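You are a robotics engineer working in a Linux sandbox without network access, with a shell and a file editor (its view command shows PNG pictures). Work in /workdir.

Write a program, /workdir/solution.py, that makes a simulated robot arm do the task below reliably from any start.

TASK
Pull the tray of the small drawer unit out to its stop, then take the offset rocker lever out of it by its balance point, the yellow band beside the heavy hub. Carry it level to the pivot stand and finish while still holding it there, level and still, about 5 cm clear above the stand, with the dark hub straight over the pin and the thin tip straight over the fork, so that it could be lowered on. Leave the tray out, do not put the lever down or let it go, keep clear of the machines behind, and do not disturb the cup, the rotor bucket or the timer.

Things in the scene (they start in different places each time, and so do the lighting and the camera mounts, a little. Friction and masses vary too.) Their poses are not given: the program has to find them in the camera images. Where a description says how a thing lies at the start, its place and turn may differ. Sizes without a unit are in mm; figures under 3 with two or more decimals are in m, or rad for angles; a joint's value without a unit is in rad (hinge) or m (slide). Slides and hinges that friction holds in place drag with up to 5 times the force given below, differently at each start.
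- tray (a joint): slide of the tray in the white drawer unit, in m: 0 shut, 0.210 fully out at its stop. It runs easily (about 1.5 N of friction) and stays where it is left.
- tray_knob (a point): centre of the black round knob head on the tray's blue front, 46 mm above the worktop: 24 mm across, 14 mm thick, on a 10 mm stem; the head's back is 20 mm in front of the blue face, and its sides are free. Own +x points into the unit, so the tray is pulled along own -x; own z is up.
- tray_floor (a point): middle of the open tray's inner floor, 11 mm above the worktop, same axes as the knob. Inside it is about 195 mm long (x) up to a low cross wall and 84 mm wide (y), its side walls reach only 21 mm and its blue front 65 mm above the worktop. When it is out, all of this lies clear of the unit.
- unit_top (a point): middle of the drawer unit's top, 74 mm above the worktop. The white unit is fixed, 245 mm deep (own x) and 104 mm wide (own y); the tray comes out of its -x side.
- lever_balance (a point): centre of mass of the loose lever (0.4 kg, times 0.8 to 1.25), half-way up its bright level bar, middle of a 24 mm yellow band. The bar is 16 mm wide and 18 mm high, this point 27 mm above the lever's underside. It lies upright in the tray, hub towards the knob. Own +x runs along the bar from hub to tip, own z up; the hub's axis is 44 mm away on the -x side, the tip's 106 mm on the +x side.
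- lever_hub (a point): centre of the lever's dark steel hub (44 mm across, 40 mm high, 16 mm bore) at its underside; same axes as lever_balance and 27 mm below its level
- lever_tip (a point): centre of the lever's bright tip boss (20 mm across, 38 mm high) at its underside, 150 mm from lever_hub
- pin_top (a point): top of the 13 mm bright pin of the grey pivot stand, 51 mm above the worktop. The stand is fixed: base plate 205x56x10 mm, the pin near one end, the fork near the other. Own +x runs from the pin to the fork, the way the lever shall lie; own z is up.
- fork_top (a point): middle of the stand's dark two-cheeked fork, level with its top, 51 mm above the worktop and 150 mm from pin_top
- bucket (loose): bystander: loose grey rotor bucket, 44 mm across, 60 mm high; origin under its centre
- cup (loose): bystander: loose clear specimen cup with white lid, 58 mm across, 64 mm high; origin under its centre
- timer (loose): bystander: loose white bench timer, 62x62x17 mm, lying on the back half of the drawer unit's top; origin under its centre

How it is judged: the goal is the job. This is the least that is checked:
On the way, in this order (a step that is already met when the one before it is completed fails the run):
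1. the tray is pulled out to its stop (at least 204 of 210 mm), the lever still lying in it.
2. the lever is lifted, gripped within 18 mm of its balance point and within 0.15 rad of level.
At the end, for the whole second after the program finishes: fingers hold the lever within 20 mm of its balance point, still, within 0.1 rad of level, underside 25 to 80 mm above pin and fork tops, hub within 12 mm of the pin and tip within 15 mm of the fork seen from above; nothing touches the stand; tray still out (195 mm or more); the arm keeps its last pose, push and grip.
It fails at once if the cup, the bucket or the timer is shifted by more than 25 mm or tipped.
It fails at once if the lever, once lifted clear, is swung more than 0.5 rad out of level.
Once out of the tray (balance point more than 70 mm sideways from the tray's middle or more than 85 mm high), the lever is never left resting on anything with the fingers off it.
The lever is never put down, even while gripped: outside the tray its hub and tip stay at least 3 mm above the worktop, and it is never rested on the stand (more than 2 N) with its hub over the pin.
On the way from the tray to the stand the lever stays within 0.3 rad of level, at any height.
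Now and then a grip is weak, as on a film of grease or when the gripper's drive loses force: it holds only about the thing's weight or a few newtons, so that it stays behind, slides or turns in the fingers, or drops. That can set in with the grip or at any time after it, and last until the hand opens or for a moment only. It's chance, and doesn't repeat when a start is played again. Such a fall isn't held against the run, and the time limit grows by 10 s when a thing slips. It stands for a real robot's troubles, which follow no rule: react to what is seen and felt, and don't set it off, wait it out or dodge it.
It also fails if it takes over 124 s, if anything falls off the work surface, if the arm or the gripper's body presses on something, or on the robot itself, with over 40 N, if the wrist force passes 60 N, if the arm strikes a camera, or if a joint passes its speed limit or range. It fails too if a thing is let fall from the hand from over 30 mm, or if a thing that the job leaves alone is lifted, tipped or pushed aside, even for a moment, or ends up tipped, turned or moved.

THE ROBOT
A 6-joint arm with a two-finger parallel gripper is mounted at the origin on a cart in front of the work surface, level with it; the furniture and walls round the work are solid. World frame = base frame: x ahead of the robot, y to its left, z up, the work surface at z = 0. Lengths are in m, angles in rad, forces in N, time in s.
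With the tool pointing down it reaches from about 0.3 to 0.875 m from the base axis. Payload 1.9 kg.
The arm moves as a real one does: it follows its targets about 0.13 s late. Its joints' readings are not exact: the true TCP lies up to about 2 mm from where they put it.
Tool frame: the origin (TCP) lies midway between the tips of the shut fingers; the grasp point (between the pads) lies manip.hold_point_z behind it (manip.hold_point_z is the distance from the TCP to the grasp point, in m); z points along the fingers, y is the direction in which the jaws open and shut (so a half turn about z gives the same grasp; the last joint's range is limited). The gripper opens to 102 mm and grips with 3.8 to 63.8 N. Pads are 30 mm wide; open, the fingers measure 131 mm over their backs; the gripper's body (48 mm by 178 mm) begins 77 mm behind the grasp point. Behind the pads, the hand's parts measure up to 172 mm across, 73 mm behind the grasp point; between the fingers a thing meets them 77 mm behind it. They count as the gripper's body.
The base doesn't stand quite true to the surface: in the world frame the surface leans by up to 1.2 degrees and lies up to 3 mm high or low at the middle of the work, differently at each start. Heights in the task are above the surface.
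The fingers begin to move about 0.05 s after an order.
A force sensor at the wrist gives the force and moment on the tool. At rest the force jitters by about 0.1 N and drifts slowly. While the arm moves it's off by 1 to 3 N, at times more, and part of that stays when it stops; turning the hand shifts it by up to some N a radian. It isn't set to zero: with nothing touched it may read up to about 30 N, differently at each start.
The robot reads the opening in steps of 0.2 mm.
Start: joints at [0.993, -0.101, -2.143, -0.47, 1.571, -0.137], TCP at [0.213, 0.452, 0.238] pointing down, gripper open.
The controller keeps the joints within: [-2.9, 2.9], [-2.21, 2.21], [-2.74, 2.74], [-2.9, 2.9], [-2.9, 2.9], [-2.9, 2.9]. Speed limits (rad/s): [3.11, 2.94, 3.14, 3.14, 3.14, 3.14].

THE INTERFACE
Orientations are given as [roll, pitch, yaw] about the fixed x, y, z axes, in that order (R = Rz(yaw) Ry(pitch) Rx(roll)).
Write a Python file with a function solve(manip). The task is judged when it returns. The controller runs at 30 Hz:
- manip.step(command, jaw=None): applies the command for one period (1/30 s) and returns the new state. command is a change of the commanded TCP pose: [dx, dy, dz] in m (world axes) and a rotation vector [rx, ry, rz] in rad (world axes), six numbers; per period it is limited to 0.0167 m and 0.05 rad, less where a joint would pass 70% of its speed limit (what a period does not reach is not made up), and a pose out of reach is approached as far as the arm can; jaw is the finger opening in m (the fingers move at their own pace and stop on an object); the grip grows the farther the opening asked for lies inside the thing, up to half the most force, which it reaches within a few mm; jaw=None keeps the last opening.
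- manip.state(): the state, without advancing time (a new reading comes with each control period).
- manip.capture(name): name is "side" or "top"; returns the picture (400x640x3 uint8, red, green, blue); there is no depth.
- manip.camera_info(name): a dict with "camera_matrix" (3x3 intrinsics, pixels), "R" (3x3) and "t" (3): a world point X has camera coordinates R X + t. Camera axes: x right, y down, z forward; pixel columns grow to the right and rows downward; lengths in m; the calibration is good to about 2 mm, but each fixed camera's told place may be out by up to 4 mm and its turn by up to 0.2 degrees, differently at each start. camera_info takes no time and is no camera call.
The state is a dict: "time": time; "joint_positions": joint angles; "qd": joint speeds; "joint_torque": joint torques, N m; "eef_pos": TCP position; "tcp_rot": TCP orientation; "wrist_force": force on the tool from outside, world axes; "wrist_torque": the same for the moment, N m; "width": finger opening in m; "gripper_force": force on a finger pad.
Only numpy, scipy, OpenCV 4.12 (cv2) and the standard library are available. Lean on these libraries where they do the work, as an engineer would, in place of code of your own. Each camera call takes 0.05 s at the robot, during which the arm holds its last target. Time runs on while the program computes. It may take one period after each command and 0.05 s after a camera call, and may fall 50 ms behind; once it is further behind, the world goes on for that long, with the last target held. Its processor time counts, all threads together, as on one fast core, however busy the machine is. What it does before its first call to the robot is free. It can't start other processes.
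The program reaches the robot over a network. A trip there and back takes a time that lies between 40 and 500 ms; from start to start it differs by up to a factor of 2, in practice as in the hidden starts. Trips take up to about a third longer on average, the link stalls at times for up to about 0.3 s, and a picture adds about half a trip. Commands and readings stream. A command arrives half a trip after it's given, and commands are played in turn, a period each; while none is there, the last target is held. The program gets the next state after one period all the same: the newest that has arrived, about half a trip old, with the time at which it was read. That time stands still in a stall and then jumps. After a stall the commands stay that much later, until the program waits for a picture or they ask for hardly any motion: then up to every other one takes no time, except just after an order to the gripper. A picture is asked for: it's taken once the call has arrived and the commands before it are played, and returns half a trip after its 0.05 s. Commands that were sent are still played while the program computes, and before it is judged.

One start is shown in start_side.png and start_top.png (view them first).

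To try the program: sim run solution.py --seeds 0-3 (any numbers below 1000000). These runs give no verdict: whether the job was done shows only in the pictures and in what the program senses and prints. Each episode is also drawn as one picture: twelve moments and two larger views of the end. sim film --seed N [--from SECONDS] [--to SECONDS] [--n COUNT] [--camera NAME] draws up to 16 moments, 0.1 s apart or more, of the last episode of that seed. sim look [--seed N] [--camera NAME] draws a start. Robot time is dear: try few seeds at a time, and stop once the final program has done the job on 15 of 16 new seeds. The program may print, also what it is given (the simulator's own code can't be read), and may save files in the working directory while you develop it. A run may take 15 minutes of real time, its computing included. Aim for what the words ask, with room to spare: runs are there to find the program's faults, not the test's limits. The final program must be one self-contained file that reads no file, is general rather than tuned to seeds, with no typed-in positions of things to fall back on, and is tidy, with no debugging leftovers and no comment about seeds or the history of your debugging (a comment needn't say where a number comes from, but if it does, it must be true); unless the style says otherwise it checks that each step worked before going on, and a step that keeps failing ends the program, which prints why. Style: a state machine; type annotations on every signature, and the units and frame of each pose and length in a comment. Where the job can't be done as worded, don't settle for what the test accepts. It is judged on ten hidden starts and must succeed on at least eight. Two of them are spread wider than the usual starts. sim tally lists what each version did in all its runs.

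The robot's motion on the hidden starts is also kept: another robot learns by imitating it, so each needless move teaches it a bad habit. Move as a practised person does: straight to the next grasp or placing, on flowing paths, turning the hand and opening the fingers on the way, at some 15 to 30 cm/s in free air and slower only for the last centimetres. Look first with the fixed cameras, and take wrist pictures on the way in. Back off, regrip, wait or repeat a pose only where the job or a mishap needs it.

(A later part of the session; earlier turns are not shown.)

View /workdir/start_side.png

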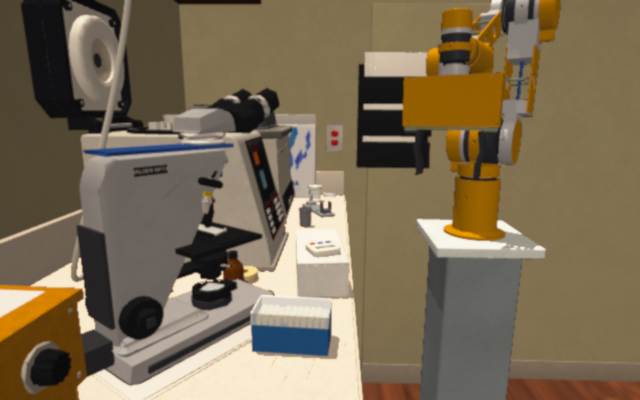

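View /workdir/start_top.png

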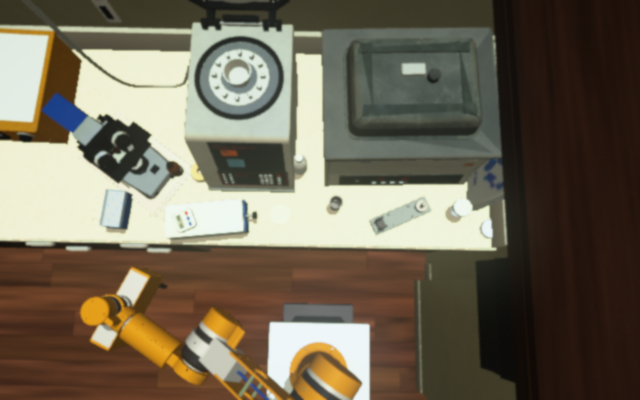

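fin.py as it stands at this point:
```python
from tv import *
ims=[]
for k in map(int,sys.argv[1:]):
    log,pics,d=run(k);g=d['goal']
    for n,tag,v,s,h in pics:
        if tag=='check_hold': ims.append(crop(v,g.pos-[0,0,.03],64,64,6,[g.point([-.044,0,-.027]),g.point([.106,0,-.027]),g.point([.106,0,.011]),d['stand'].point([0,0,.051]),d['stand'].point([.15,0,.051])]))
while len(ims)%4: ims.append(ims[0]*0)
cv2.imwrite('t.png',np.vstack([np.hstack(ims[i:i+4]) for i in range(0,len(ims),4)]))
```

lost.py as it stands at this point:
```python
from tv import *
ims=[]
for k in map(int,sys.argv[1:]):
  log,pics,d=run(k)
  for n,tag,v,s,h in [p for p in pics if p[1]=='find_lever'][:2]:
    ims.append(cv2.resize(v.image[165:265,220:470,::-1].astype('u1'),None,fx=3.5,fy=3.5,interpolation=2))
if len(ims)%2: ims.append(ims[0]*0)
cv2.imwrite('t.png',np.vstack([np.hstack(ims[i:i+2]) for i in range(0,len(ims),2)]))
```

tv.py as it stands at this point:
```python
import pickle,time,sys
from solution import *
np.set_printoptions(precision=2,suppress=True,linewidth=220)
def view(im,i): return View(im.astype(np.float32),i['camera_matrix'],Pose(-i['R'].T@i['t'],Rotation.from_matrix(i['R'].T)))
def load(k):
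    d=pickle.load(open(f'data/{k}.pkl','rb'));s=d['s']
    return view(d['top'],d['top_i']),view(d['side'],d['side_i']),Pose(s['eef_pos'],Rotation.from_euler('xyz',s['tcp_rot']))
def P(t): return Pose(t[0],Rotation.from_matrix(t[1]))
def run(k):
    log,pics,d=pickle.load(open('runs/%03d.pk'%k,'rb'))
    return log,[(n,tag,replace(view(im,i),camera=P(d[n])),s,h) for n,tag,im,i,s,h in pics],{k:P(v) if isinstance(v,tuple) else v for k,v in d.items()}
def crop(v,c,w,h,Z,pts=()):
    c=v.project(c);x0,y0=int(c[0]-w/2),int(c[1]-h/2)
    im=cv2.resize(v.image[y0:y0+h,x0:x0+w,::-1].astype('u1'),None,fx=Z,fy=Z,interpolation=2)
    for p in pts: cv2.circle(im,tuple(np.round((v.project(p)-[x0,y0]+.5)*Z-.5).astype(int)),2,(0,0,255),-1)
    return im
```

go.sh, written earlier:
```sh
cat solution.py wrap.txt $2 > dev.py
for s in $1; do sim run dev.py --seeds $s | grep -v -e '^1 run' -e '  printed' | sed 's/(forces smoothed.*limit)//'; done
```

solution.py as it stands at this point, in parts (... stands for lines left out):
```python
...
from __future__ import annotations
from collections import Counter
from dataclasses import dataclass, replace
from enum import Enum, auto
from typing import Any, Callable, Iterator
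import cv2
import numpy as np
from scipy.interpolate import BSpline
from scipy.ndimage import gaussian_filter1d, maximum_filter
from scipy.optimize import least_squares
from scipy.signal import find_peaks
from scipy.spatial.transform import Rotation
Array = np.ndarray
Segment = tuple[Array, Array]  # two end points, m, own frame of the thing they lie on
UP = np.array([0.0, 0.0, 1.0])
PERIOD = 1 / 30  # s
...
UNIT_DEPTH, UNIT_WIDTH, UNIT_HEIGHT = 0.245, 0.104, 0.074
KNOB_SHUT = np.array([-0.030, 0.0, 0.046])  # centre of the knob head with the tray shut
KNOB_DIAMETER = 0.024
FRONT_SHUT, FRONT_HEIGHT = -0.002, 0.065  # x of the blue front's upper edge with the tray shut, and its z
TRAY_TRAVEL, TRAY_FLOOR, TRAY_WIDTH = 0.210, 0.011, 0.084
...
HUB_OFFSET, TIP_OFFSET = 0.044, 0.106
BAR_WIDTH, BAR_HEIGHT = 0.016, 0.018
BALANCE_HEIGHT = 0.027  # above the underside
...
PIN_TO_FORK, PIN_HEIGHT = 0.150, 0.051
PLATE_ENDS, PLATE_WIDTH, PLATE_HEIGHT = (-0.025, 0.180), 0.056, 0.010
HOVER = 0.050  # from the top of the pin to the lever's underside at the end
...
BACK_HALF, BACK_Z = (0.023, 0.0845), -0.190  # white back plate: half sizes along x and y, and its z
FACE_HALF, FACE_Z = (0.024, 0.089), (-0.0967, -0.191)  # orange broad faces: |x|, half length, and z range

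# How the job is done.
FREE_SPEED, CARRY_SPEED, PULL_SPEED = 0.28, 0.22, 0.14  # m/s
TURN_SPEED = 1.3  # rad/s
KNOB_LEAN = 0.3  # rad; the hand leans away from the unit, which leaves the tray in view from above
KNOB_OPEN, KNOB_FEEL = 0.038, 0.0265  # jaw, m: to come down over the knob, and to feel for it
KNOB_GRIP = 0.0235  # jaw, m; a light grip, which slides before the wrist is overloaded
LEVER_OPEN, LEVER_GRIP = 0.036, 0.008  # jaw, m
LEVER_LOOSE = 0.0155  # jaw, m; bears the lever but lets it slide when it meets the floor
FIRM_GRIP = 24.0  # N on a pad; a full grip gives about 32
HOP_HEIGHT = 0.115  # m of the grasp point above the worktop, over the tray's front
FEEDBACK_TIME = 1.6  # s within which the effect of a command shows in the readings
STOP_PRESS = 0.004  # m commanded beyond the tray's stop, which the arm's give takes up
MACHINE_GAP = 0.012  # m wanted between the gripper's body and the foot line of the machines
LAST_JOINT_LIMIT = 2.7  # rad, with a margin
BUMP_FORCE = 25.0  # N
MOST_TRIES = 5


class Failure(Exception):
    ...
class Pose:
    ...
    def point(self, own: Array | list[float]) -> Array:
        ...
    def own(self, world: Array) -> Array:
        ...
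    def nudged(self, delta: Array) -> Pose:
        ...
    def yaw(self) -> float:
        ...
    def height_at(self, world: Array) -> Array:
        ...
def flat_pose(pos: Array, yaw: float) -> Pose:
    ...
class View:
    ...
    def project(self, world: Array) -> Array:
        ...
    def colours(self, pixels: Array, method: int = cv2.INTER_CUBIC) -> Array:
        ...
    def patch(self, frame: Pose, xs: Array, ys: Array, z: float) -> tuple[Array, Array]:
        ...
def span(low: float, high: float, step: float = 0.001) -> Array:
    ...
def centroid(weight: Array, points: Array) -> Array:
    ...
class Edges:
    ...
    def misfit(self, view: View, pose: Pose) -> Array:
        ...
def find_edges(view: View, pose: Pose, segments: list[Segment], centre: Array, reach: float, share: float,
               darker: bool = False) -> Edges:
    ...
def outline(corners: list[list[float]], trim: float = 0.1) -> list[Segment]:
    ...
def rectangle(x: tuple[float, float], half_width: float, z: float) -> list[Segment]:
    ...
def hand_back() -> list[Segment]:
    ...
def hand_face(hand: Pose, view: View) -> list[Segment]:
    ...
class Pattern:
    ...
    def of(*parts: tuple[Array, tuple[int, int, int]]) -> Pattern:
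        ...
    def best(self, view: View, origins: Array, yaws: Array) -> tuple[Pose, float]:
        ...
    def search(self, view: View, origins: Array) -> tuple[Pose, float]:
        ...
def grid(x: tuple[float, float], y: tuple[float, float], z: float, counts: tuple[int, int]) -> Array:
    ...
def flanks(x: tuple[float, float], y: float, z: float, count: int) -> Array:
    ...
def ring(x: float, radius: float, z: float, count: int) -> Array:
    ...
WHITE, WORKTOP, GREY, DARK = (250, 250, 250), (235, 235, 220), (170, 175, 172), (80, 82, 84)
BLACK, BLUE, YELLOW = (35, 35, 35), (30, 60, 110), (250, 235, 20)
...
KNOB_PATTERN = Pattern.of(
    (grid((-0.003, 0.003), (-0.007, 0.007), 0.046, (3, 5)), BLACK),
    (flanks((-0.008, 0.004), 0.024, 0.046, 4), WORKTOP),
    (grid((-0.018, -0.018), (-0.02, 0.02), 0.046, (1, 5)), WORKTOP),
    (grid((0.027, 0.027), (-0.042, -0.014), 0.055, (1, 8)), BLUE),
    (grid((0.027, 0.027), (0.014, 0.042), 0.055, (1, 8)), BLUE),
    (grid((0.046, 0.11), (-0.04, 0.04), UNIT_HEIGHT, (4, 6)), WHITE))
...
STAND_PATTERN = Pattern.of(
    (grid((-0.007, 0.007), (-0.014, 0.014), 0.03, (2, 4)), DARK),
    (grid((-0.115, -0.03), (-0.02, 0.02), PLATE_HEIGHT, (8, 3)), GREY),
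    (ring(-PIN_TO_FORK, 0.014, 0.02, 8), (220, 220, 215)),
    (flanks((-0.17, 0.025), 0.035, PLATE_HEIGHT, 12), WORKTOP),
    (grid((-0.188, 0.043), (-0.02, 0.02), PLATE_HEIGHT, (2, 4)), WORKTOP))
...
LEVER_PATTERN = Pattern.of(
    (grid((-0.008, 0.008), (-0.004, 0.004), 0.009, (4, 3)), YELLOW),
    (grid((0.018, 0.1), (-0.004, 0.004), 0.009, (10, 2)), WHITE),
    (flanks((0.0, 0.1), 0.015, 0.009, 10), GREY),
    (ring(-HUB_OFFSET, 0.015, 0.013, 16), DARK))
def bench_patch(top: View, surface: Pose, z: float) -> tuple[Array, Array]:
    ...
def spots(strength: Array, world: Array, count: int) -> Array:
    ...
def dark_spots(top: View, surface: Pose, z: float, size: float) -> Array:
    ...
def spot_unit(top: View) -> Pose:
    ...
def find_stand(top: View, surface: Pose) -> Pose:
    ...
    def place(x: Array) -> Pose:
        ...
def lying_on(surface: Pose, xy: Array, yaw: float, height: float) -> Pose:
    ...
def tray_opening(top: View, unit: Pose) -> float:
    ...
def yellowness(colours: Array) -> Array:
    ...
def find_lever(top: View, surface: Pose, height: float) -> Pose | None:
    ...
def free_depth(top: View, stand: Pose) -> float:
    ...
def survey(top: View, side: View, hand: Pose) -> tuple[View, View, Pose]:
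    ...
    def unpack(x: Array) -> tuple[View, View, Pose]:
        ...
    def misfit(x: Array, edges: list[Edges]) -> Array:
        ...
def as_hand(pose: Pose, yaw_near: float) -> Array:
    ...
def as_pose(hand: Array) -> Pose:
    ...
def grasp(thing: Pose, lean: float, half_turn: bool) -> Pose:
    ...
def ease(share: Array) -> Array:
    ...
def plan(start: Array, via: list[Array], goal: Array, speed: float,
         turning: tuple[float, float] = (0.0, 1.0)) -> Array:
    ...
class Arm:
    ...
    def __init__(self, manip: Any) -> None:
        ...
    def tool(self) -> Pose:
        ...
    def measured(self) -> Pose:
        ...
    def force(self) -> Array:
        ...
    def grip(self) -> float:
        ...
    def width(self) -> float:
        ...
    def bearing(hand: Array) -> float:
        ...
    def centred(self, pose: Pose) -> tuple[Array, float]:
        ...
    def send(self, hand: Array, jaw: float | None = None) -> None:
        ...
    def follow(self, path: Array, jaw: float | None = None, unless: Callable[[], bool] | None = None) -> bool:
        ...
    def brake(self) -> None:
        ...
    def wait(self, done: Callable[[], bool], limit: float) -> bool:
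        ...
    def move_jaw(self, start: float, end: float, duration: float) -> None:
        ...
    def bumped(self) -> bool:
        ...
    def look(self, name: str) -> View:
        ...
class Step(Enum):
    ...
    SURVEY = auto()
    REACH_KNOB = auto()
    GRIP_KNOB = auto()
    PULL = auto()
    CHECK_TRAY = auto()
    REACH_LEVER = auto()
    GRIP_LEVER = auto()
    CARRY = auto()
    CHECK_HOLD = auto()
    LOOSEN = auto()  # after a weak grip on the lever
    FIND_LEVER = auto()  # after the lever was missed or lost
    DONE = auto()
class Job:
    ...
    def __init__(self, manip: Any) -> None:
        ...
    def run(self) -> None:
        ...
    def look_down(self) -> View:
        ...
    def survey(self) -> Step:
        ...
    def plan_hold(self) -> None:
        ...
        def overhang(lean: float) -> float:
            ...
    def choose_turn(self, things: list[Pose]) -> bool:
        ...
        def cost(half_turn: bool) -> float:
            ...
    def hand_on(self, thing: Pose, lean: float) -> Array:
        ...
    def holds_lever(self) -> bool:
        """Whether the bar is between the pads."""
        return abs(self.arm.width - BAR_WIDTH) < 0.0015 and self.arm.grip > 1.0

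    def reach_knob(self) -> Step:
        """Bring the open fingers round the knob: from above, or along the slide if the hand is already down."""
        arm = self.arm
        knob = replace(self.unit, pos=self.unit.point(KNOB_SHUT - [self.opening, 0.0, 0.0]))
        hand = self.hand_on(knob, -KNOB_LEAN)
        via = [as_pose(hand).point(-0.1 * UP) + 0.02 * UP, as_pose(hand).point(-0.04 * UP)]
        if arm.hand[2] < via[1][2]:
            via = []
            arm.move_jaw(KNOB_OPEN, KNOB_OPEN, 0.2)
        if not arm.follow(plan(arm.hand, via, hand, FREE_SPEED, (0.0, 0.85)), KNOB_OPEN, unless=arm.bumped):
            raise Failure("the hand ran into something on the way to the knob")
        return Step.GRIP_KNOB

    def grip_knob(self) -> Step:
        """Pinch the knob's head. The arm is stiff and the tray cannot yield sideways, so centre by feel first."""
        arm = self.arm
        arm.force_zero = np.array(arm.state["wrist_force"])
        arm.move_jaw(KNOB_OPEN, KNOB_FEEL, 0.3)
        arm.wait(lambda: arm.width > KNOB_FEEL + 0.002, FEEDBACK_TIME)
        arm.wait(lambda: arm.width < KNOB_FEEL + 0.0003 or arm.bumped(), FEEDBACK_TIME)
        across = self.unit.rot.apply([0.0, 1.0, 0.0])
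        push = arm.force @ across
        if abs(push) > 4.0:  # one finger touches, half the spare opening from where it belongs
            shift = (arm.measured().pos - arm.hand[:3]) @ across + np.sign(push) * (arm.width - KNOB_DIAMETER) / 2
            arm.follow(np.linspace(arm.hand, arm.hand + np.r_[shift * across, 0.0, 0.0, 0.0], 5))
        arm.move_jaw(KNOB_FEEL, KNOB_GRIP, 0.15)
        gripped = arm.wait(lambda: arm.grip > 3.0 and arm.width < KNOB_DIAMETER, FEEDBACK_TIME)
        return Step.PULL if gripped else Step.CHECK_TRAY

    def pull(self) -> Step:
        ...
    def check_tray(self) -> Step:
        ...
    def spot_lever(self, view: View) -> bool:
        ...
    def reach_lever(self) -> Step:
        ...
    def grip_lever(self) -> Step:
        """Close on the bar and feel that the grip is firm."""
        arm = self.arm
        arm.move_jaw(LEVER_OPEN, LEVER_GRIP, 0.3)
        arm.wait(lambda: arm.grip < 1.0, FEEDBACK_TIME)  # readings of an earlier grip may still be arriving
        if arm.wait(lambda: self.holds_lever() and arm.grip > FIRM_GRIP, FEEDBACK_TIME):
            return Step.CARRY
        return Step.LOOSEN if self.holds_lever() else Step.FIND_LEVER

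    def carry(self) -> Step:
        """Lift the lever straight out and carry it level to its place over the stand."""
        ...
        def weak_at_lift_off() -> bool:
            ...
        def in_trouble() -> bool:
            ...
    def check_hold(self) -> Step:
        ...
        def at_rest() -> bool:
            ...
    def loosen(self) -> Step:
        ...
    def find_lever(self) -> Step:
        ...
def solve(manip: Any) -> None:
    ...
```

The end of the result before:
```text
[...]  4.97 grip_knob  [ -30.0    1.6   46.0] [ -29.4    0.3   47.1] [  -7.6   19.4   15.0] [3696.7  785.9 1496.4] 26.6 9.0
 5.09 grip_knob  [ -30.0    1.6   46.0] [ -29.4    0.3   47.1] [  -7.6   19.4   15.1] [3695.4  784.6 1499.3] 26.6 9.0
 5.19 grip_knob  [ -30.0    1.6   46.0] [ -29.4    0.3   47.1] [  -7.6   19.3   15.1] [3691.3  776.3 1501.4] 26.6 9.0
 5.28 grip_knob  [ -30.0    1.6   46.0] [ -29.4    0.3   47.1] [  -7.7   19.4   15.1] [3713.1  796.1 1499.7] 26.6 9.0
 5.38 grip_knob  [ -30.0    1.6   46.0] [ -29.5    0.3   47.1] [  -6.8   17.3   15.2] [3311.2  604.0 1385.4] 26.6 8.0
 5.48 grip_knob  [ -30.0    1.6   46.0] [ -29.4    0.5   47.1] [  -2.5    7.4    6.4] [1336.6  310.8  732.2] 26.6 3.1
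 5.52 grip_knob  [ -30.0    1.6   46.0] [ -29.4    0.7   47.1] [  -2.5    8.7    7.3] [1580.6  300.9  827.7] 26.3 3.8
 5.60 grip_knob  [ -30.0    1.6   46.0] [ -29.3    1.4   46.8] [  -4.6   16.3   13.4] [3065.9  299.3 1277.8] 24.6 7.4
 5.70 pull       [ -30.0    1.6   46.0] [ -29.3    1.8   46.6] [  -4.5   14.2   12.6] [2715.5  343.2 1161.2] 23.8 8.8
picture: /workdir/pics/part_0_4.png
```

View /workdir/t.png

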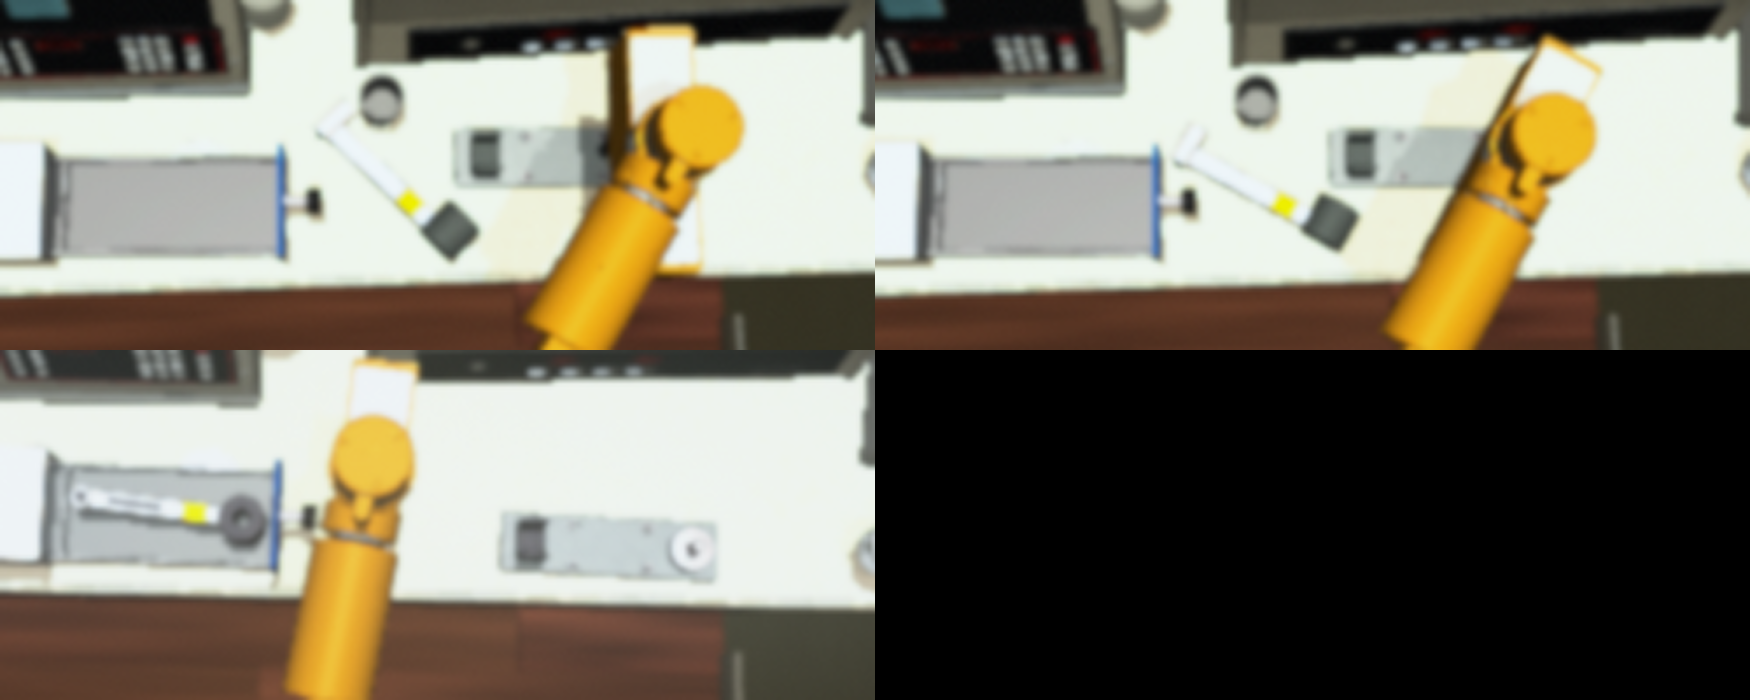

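```bash
cd /workdir; python3 - <<'E'
s=open('solution.py').read()
s=s.replace("LEVER_LOOSE = 0.0155 ","LEVER_LOOSE = 0.016 ").replace("0.038, 0.0265","0.038, 0.027")
s=s.replace("arm.move_jaw(KNOB_OPEN, KNOB_FEEL, 0.3)","arm.move_jaw(KNOB_OPEN, KNOB_FEEL, 0.4)")
s=s.replace("KNOB_SHUT - [self.opening, 0.0, 0.0]))","KNOB_SHUT + [-self.opening, OVERSWING, 0.0]))")
s=s.replace("STOP_PRESS =","OVERSWING = 0.0007  # m the hand swings past its target, away from the robot, as it arrives at the knob\nSTOP_PRESS =")
s=s.replace('''        gripped = arm.wait(lambda: arm.grip > 3.0 and arm.width < KNOB_DIAMETER, FEEDBACK_TIME)
        return Step.PULL if gripped else Step.CHECK_TRAY
''','''        if not arm.wait(lambda: arm.grip > 3.0 and arm.width < KNOB_DIAMETER, FEEDBACK_TIME):
            return Step.CHECK_TRAY
        self.shift_scene(self.unit.own(arm.measured().pos)[1] * across)
        return Step.PULL

    def shift_scene(self, shift: Array) -> None:
        """Move all that was seen by shift (m, world), the error of sight that touch has shown."""
        delta = np.r_[shift, 0.0, 0.0, 0.0]
        self.top = replace(self.top, camera=self.top.camera.nudged(delta))
        self.unit, self.stand, self.goal = (pose.nudged(delta) for pose in (self.unit, self.stand, self.goal))
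''')
s=s.replace('''            return Step.CARRY
        return Step.LOOSEN''','''            return Step.CARRY
        if arm.grip > FIRM_GRIP and abs(arm.width - BAR_HEIGHT) < 0.0006:
            arm.move_jaw(LEVER_OPEN, LEVER_OPEN, 0.3)
            raise Failure("the lever has fallen on its side and cannot be carried level")
        return Step.LOOSEN''')
s=s.replace("abs(self.arm.width - BAR_WIDTH) < 0.0015","abs(self.arm.width - BAR_WIDTH) < 0.001")
open('solution.py','w').write(s)
w=open('wrap.txt').read()
w=w.replace("    try: job.run()\n","    try:\n        job.run(); r.tag='check_hold'; r.capture('top'); r.capture('side'); print('end w %.1f g %.0f'%(r.state()['width']*1e3,r.state()['gripper_force']))\n")
open('wrap.txt','w').write(w)
E
cat > h1.txt <<'E'
LAST_JOINT_LIMIT=2.0
def _HOOK(r,c,jaw):
    a=r.job.arm
    if r.tag=='pull' and not hasattr(r,'ks') and r.job.unit.own(a.hand[:3])[0]<-.1: r.ks=1; print('forced knob slip'); return c,0.0245
    if r.tag=='carry' and a.hand[1]<-.05:
        r.n=getattr(r,'n',0)+1
        if r.n==1: print('forced slide'); return c,0.0161
        if r.n==5: return c,0.008
    return c,jaw
E
sh go.sh "3" h1.txt; (cat drop.txt; echo DROP_Y=-0.07) > h.txt; sh go.sh "5" h.txt; sh go.sh "11 12 13"; python3 fin.py 12 13 14 15 16
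```

View /workdir/t.png

```text
seed 3: ran (27.89 s, 0.13 s of it while the program computed)
  peaks : {'wrist_N': 24.36, 'joint_speed': 0.32}
    runs/012.pk
      1.3 survey     peak  0 F [ 0.   0.1 -0.1] w 101.9 g 0 open 3.8 lean 0.00 turn 1 stand [ 519.9 -350.4    0. ] yaw 1.60 goalshift [ 44.1   3.7 128. ]
      5.7 reach_knob peak  4 F [-1.3 -1.5  0.4] w 38.0 g 0 
      7.6 grip_knob  peak  3 F [-2.3 -0.8  0.7] w 23.8 g 7 in unit [-33.6   0.   46.1]
    forced knob slip
      9.4 pull       peak 13 F [-0.7  0.3 -0.7] w 24.6 g 0 in unit [-157.9   -1.    47.1]
     10.3 check_tray peak  1 F [ 0.4 -0.1 -0.9] w 24.6 g 0 open 78.2 hand [-231.2   -0.1   46.7]
     11.4 reach_knob peak  2 F [-0.7 -0.9 -0.8] w 38.0 g 0 
     13.4 grip_knob  peak 10 F [ 5.   1.7 -4.3] w 23.8 g 3 in unit [-108.1    0.    46.4]
     14.9 pull       peak 19 F [  9.    4.4 -15.8] w 23.8 g 11 in unit [-185.2    0.2   45.8]
     16.1 check_tray peak 24 F [ 8.6 19.2 -6.5] w 23.8 g 11 open 208.5 hand [-240.7    0.3   46.2] lever [-132.6   -1.1   38. ] 0.00
     17.6 reach_lever peak 22 F [0.1 1.2 1.9] w 35.9 g 0 
     18.4 grip_lever peak  5 F [1.  1.1 2.4] w 15.9 g 32 
    forced slide
     20.9 carry      peak  8 F [1.1 1.8 0.9] w 9.4 g 0 
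     22.4 find_lever peak  3 F [1.  0.8 0.4] w 35.9 g 0  lever [-377.    16.2   27. ] -0.16
     23.9 reach_lever peak  4 F [1.9 3.2 2.5] w 35.9 g 0 
    Stopped: the lever has fallen on its side and cannot be carried level
seed 3 drawn, picture: /workdir/pics/film_27_3.png
seed 5: stopped at 37.43 s: the arm or the gripper's body pressed on something with over 40 N (gripper body/arm wrist3 on water_bath_c17) (37.43 s, 0.12 s of it while the program computed)
  peaks : {'wrist_N': 65.32, 'joint_speed': 0.41}
    runs/013.pk
      1.4 survey     peak  0 F [ 0.  -0.1  0. ] w 101.9 g 0 open 1.6 lean 0.00 turn 0 stand [ 435.1 -371.5   -3.7] yaw 1.49 goalshift [ 44.  -0. 128.]
      3.6 reach_knob peak  4 F [ 1.5 -3.2  1.4] w 38.0 g 0 
      5.5 grip_knob  peak 19 F [ 11.4   4.8 -11.9] w 23.8 g 9 in unit [-31.7  -0.   46.4]
      7.6 pull       peak 20 F [  7.    6.9 -17.1] w 23.8 g 11 in unit [-196.5   -0.4   45.4]
      8.6 check_tray peak 20 F [  5.3  18.7 -11.9] w 23.8 g 11 open 207.8 hand [-240.    -0.5   45.6] lever [-137.5   -2.9   38. ] -0.06
     10.0 reach_lever peak 23 F [-2.2  2.7  1.7] w 35.9 g 0 
     10.9 grip_lever peak  5 F [-2.4  2.5  1.2] w 15.9 g 32 
    forced drop
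     13.6 carry      peak  9 F [-2.4  3.6 -1.9] w 16.3 g 0 
     15.0 find_lever peak  5 F [-2.1  3.  -1.1] w 35.9 g 0  lever [-677.6  -43.9   27. ] -3.11
     16.4 reach_lever peak  5 F [-0.8  1.4 -0.2] w 35.9 g 0 
     18.3 grip_lever peak  5 F [-2.2  2.6 -1.6] w 7.9 g 0 
     21.0 find_lever peak  5 F [-2.   2.2 -1. ] w 35.9 g 0  lever [-430.9    9.9   27. ] -3.60
     22.5 reach_lever peak  5 F [-1.5  2.7 -0.4] w 35.9 g 0 
     24.4 grip_lever peak  4 F [-1.4  2.7 -1.3] w 7.9 g 0 
     26.8 find_lever peak  6 F [-1.3  3.4 -1.3] w 35.9 g 0  lever [-679.   -75.9   27. ] -2.71
     31.5 reach_lever peak  5 F [ 1.2  0.8 -1.6] w 35.9 g 0 
     33.4 grip_lever peak  2 F [ 0.7  0.7 -1.2] w 7.9 g 0 
     36.0 find_lever peak  4 F [ 0.7  0.7 -1.5] w 35.9 g 0  lever [-470.2  -68.4   27. ] -3.16
seed 5 drawn, picture: /workdir/pics/film_28_5.png
seed 11: ran (18.85 s, 0.15 s of it while the program computed)
  peaks : {'wrist_N': 22.87, 'joint_speed': 0.37}
    runs/014.pk
      1.6 survey     peak  0 F [-0.1 -0.1 -0.1] w 101.9 g 0 open 3.2 lean 0.00 turn 0 stand [ 453.4 -359.    -4.3] yaw 1.53 goalshift [ 44.   0. 128.]
      3.7 reach_knob peak  3 F [-0.5  0.  -0.1] w 38.0 g 0 
      6.0 grip_knob  peak  8 F [ 6.7 -0.4 -4. ] w 23.8 g 10 in unit [-33.2   0.   46.4]
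      8.0 pull       peak 21 F [-12.5   4.1  14.1] w 23.8 g 11 in unit [-194.8    0.3   47.4]
      9.1 check_tray peak 21 F [ 6.  18.2 -3.5] w 23.8 g 11 open 207.0 hand [-239.9    0.6   47.8] lever [-135.5    2.6   38. ] -0.06
     10.5 reach_lever peak 20 F [ 1.8 -0.9 -0.6] w 35.9 g 0 
     11.5 grip_lever peak  6 F [-2.1 -2.1  5.2] w 15.9 g 30 
     14.6 carry      peak  7 F [ 1.9  0.5 -3.8] w 15.9 g 32 
     15.4 check_hold peak  5 F [ 0.8  0.1 -4. ] w 15.9 g 32 in stand [ 44.9  -0.2 128.3] q6 -2.25
    end w 15.9 g 32
seed 11 drawn, picture: /workdir/pics/film_29_11.png
seed 12: ran (19.33 s, 0.13 s of it while the program computed)
  peaks : {'wrist_N': 29.12, 'joint_speed': 0.36}
    runs/015.pk
      1.4 survey     peak  0 F [ 0.  0. -0.] w 101.9 g 0 open 2.9 lean 0.00 turn 0 stand [ 495.3 -372.4    5.7] yaw 1.87 goalshift [ 44.  -0. 128.]
      3.8 reach_knob peak  3 F [-1.1  0.4 -0.2] w 38.0 g 0 
      5.8 grip_knob  peak  5 F [ 3.3  0.8 -3.3] w 23.8 g 6 in unit [-32.5   0.   46.6]
      7.9 pull       peak 24 F [ 11.8   6.8 -18.5] w 23.8 g 11 in unit [-178.6    0.1   46.2]
      9.0 check_tray peak 24 F [ 15.4  16.1 -17.4] w 23.8 g 11 open 208.0 hand [-239.7    0.1   46.2] lever [-133.1    1.2   38. ] -0.10
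     10.4 reach_lever peak 28 F [ 0.3 -0.7  1. ] w 35.9 g 0 
     11.4 grip_lever peak  3 F [ 1.  -0.5  1.1] w 16.4 g 30 
     14.6 carry      peak  9 F [ 1.1  0.3 -3.3] w 15.9 g 32 
     15.8 check_hold peak  5 F [ 1.  -0.7 -3.4] w 15.9 g 32 in stand [ 44.5  -0.5 128.7] q6 -2.58
    end w 15.9 g 32
seed 12 drawn, picture: /workdir/pics/film_30_12.png
seed 13: ran (16.35 s, 0.12 s of it while the program computed)
  peaks : {'wrist_N': 20.52, 'joint_speed': 0.35}
    runs/016.pk
      1.0 survey     peak  0 F [0.1 0.1 0.1] w 101.9 g 0 open 4.1 lean 0.00 turn 0 stand [ 487.  -327.4   -0.9] yaw 1.73 goalshift [ 44.   0. 128.]
      3.2 reach_knob peak  3 F [ 0.5 -1.9 -0.1] w 38.0 g 0 
      4.8 grip_knob  peak 14 F [-10.8  -3.3   6.6] w 23.8 g 5 in unit [-33.8   0.   46. ]
      6.8 pull       peak 13 F [ 1.7  5.2 -6.8] w 23.8 g 11 in unit [-204.2    0.6   45.6]
      7.7 check_tray peak 10 F [ 3.5 19.1 -8.2] w 23.8 g 11 open 209.5 hand [-240.4    0.6   46.2] lever [-132.2    3.5   38. ] -0.06
      9.1 reach_lever peak 21 F [-0.3  1.4  0.8] w 35.9 g 0 
      9.8 grip_lever peak  3 F [0.3 1.2 2.5] w 16.1 g 31 
     13.1 carry      peak  9 F [ 0.1 -0.3 -2.7] w 15.9 g 32 
     13.7 check_hold peak  4 F [-0.2  1.2 -3.4] w 15.9 g 32 in stand [ 44.7  -0.4 128.4] q6 -2.39
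    end w 15.9 g 32
seed 13 drawn, picture: /workdir/pics/film_31_13.png
```

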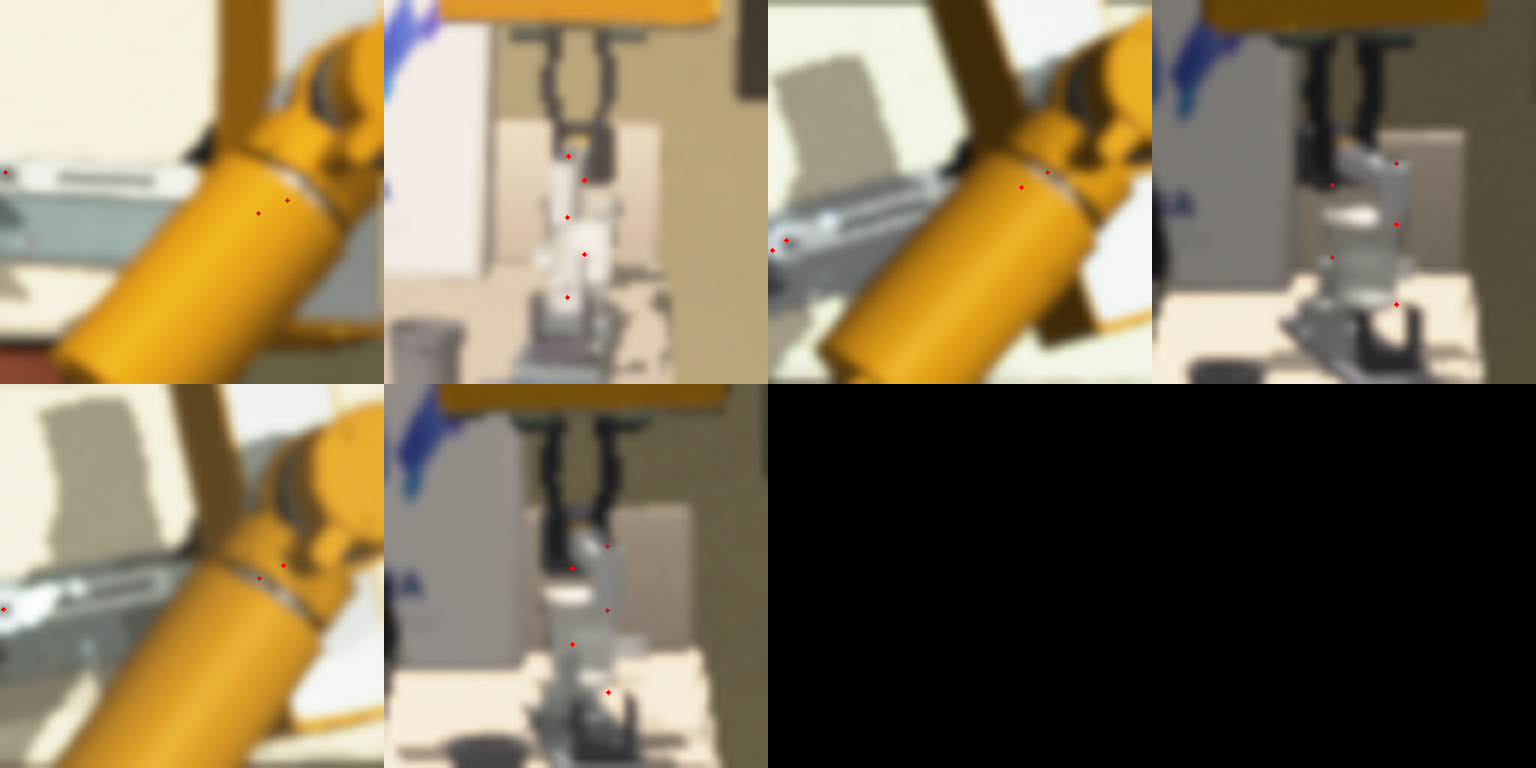

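```bash
cd /workdir; python3 lost.py 12 13;  sim film --seed 3 --from 19.9 --to 21.1 --n 12 --camera side
```

View /workdir/t.png

View /workdir/pics/film_28_5.png

```text
picture: /workdir/pics/part_1_3.png
```

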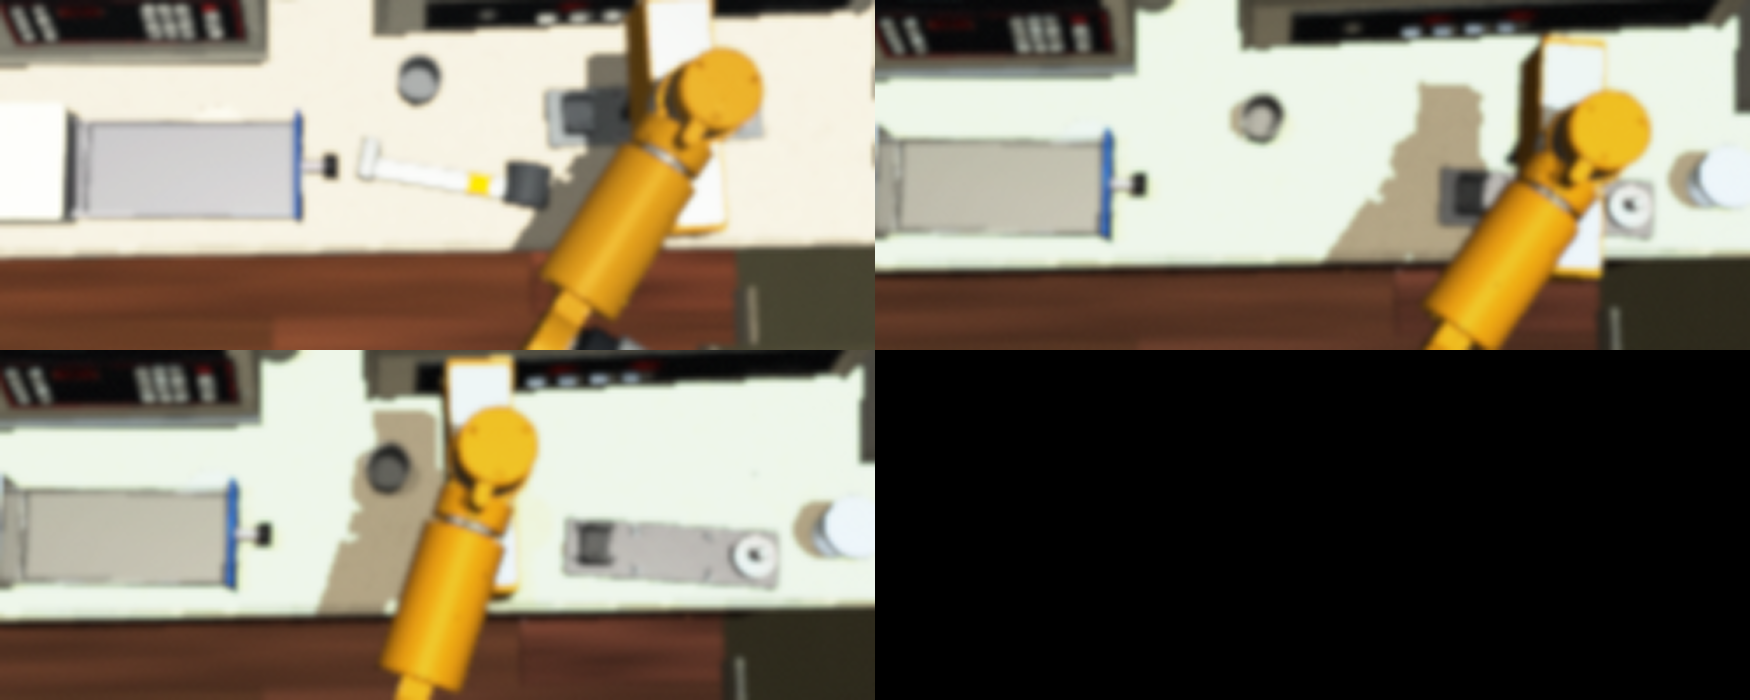

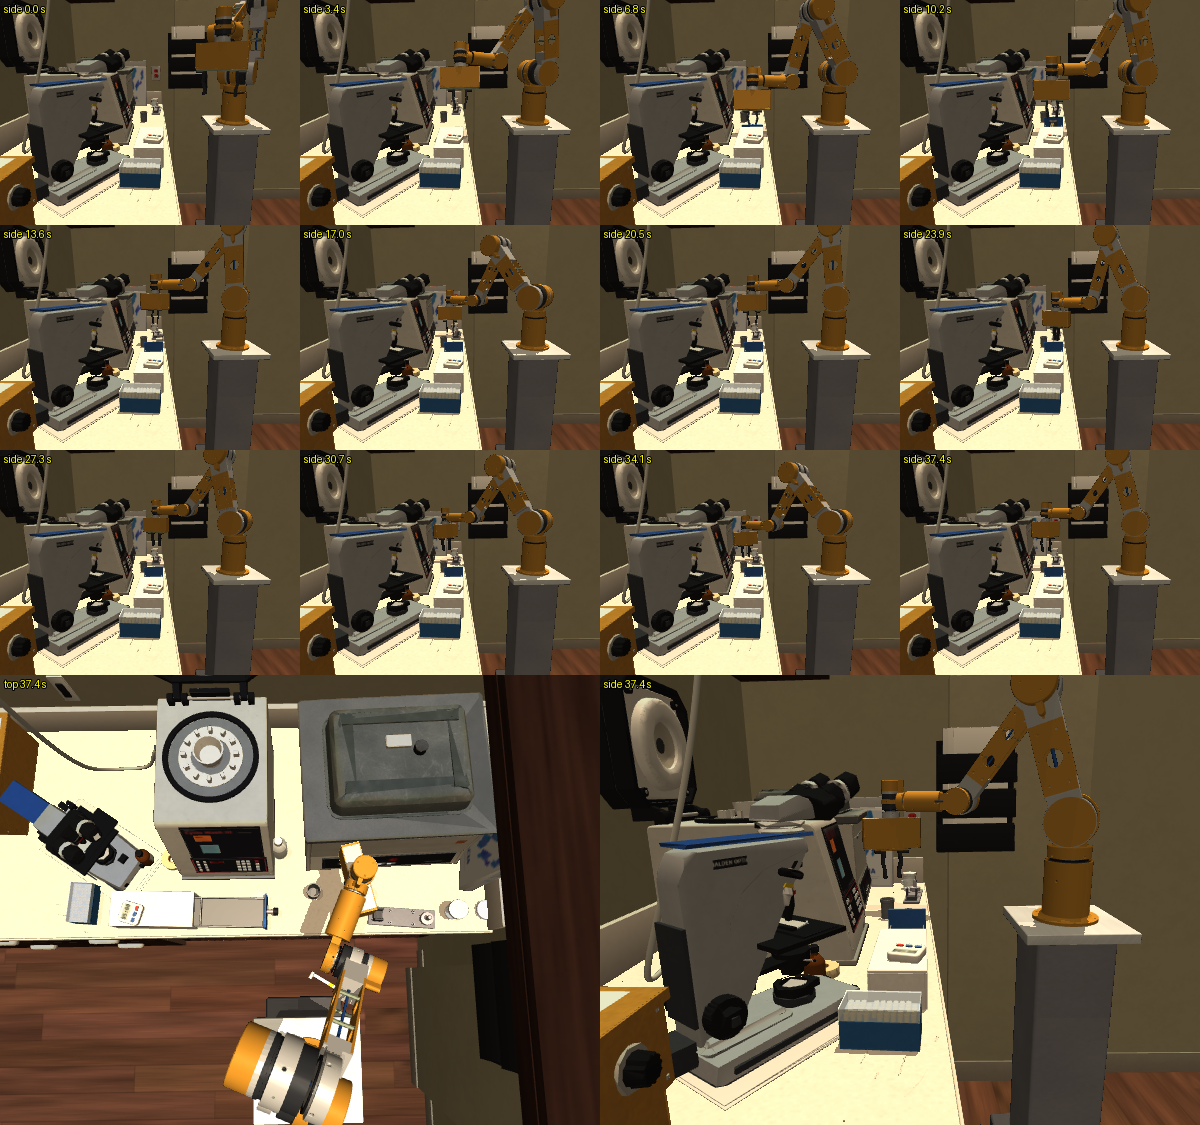

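```bash
cd /workdir; cat > t7.py <<'E'
from tv import *
import glob
for k in range(len(glob.glob('runs/*.pk'))):
    log,pics,d=run(k)
    for n,tag,v,s,h in pics:
        if n=='top' and tag in('check_tray','find_lever','carry'):
            colours, world = bench_patch(v, d['unit'], .047)
            l,sc=LEVER_PATTERN.search(v, spots(cv2.blur(yellowness(colours), (3, 3)), world, 8) + .038 * UP)
            y=yellowness(v.colours(v.project(l.point(grid((-.006,.006),(-.003,.003),.009,(3,3))))[None])).mean()
            c=v.colours(v.project(l.point(ring(0,.024,.009,16)))[None])[0]
            print(k,tag,'%.2f yel %.0f ring %.0f'%(sc,y,np.percentile(c[:,:2].min(1)-c[:,2],75)),d['unit'].own(l.pos)*1e3, 'open %.1f'%(tray_opening(v,d['unit'])*1e3))
E
python3 t7.py
```

```text
0 check_tray 0.97 yel 209 ring 3 [-131.99    8.44   38.  ] open 208.8
Traceback (most recent call last):
  File "/workdir/t7.py", line 11, in <module>
    print(k,tag,'%.2f yel %.0f ring %.0f'%(sc,y,np.percentile(c[:,:2].min(1)-c[:,2],75)),d['unit'].own(l.pos)*1e3, 'open %.1f'%(tray_opening(v,d['unit'])*1e3))
                                                                                                                                ~~~~~~~~~~~~^^^^^^^^^^^^^
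  File "/workdir/solution.py", line 344, in tray_opening
    raise Failure("the tray's blue front is not in view")
solution.Failure: the tray's blue front is not in view
```

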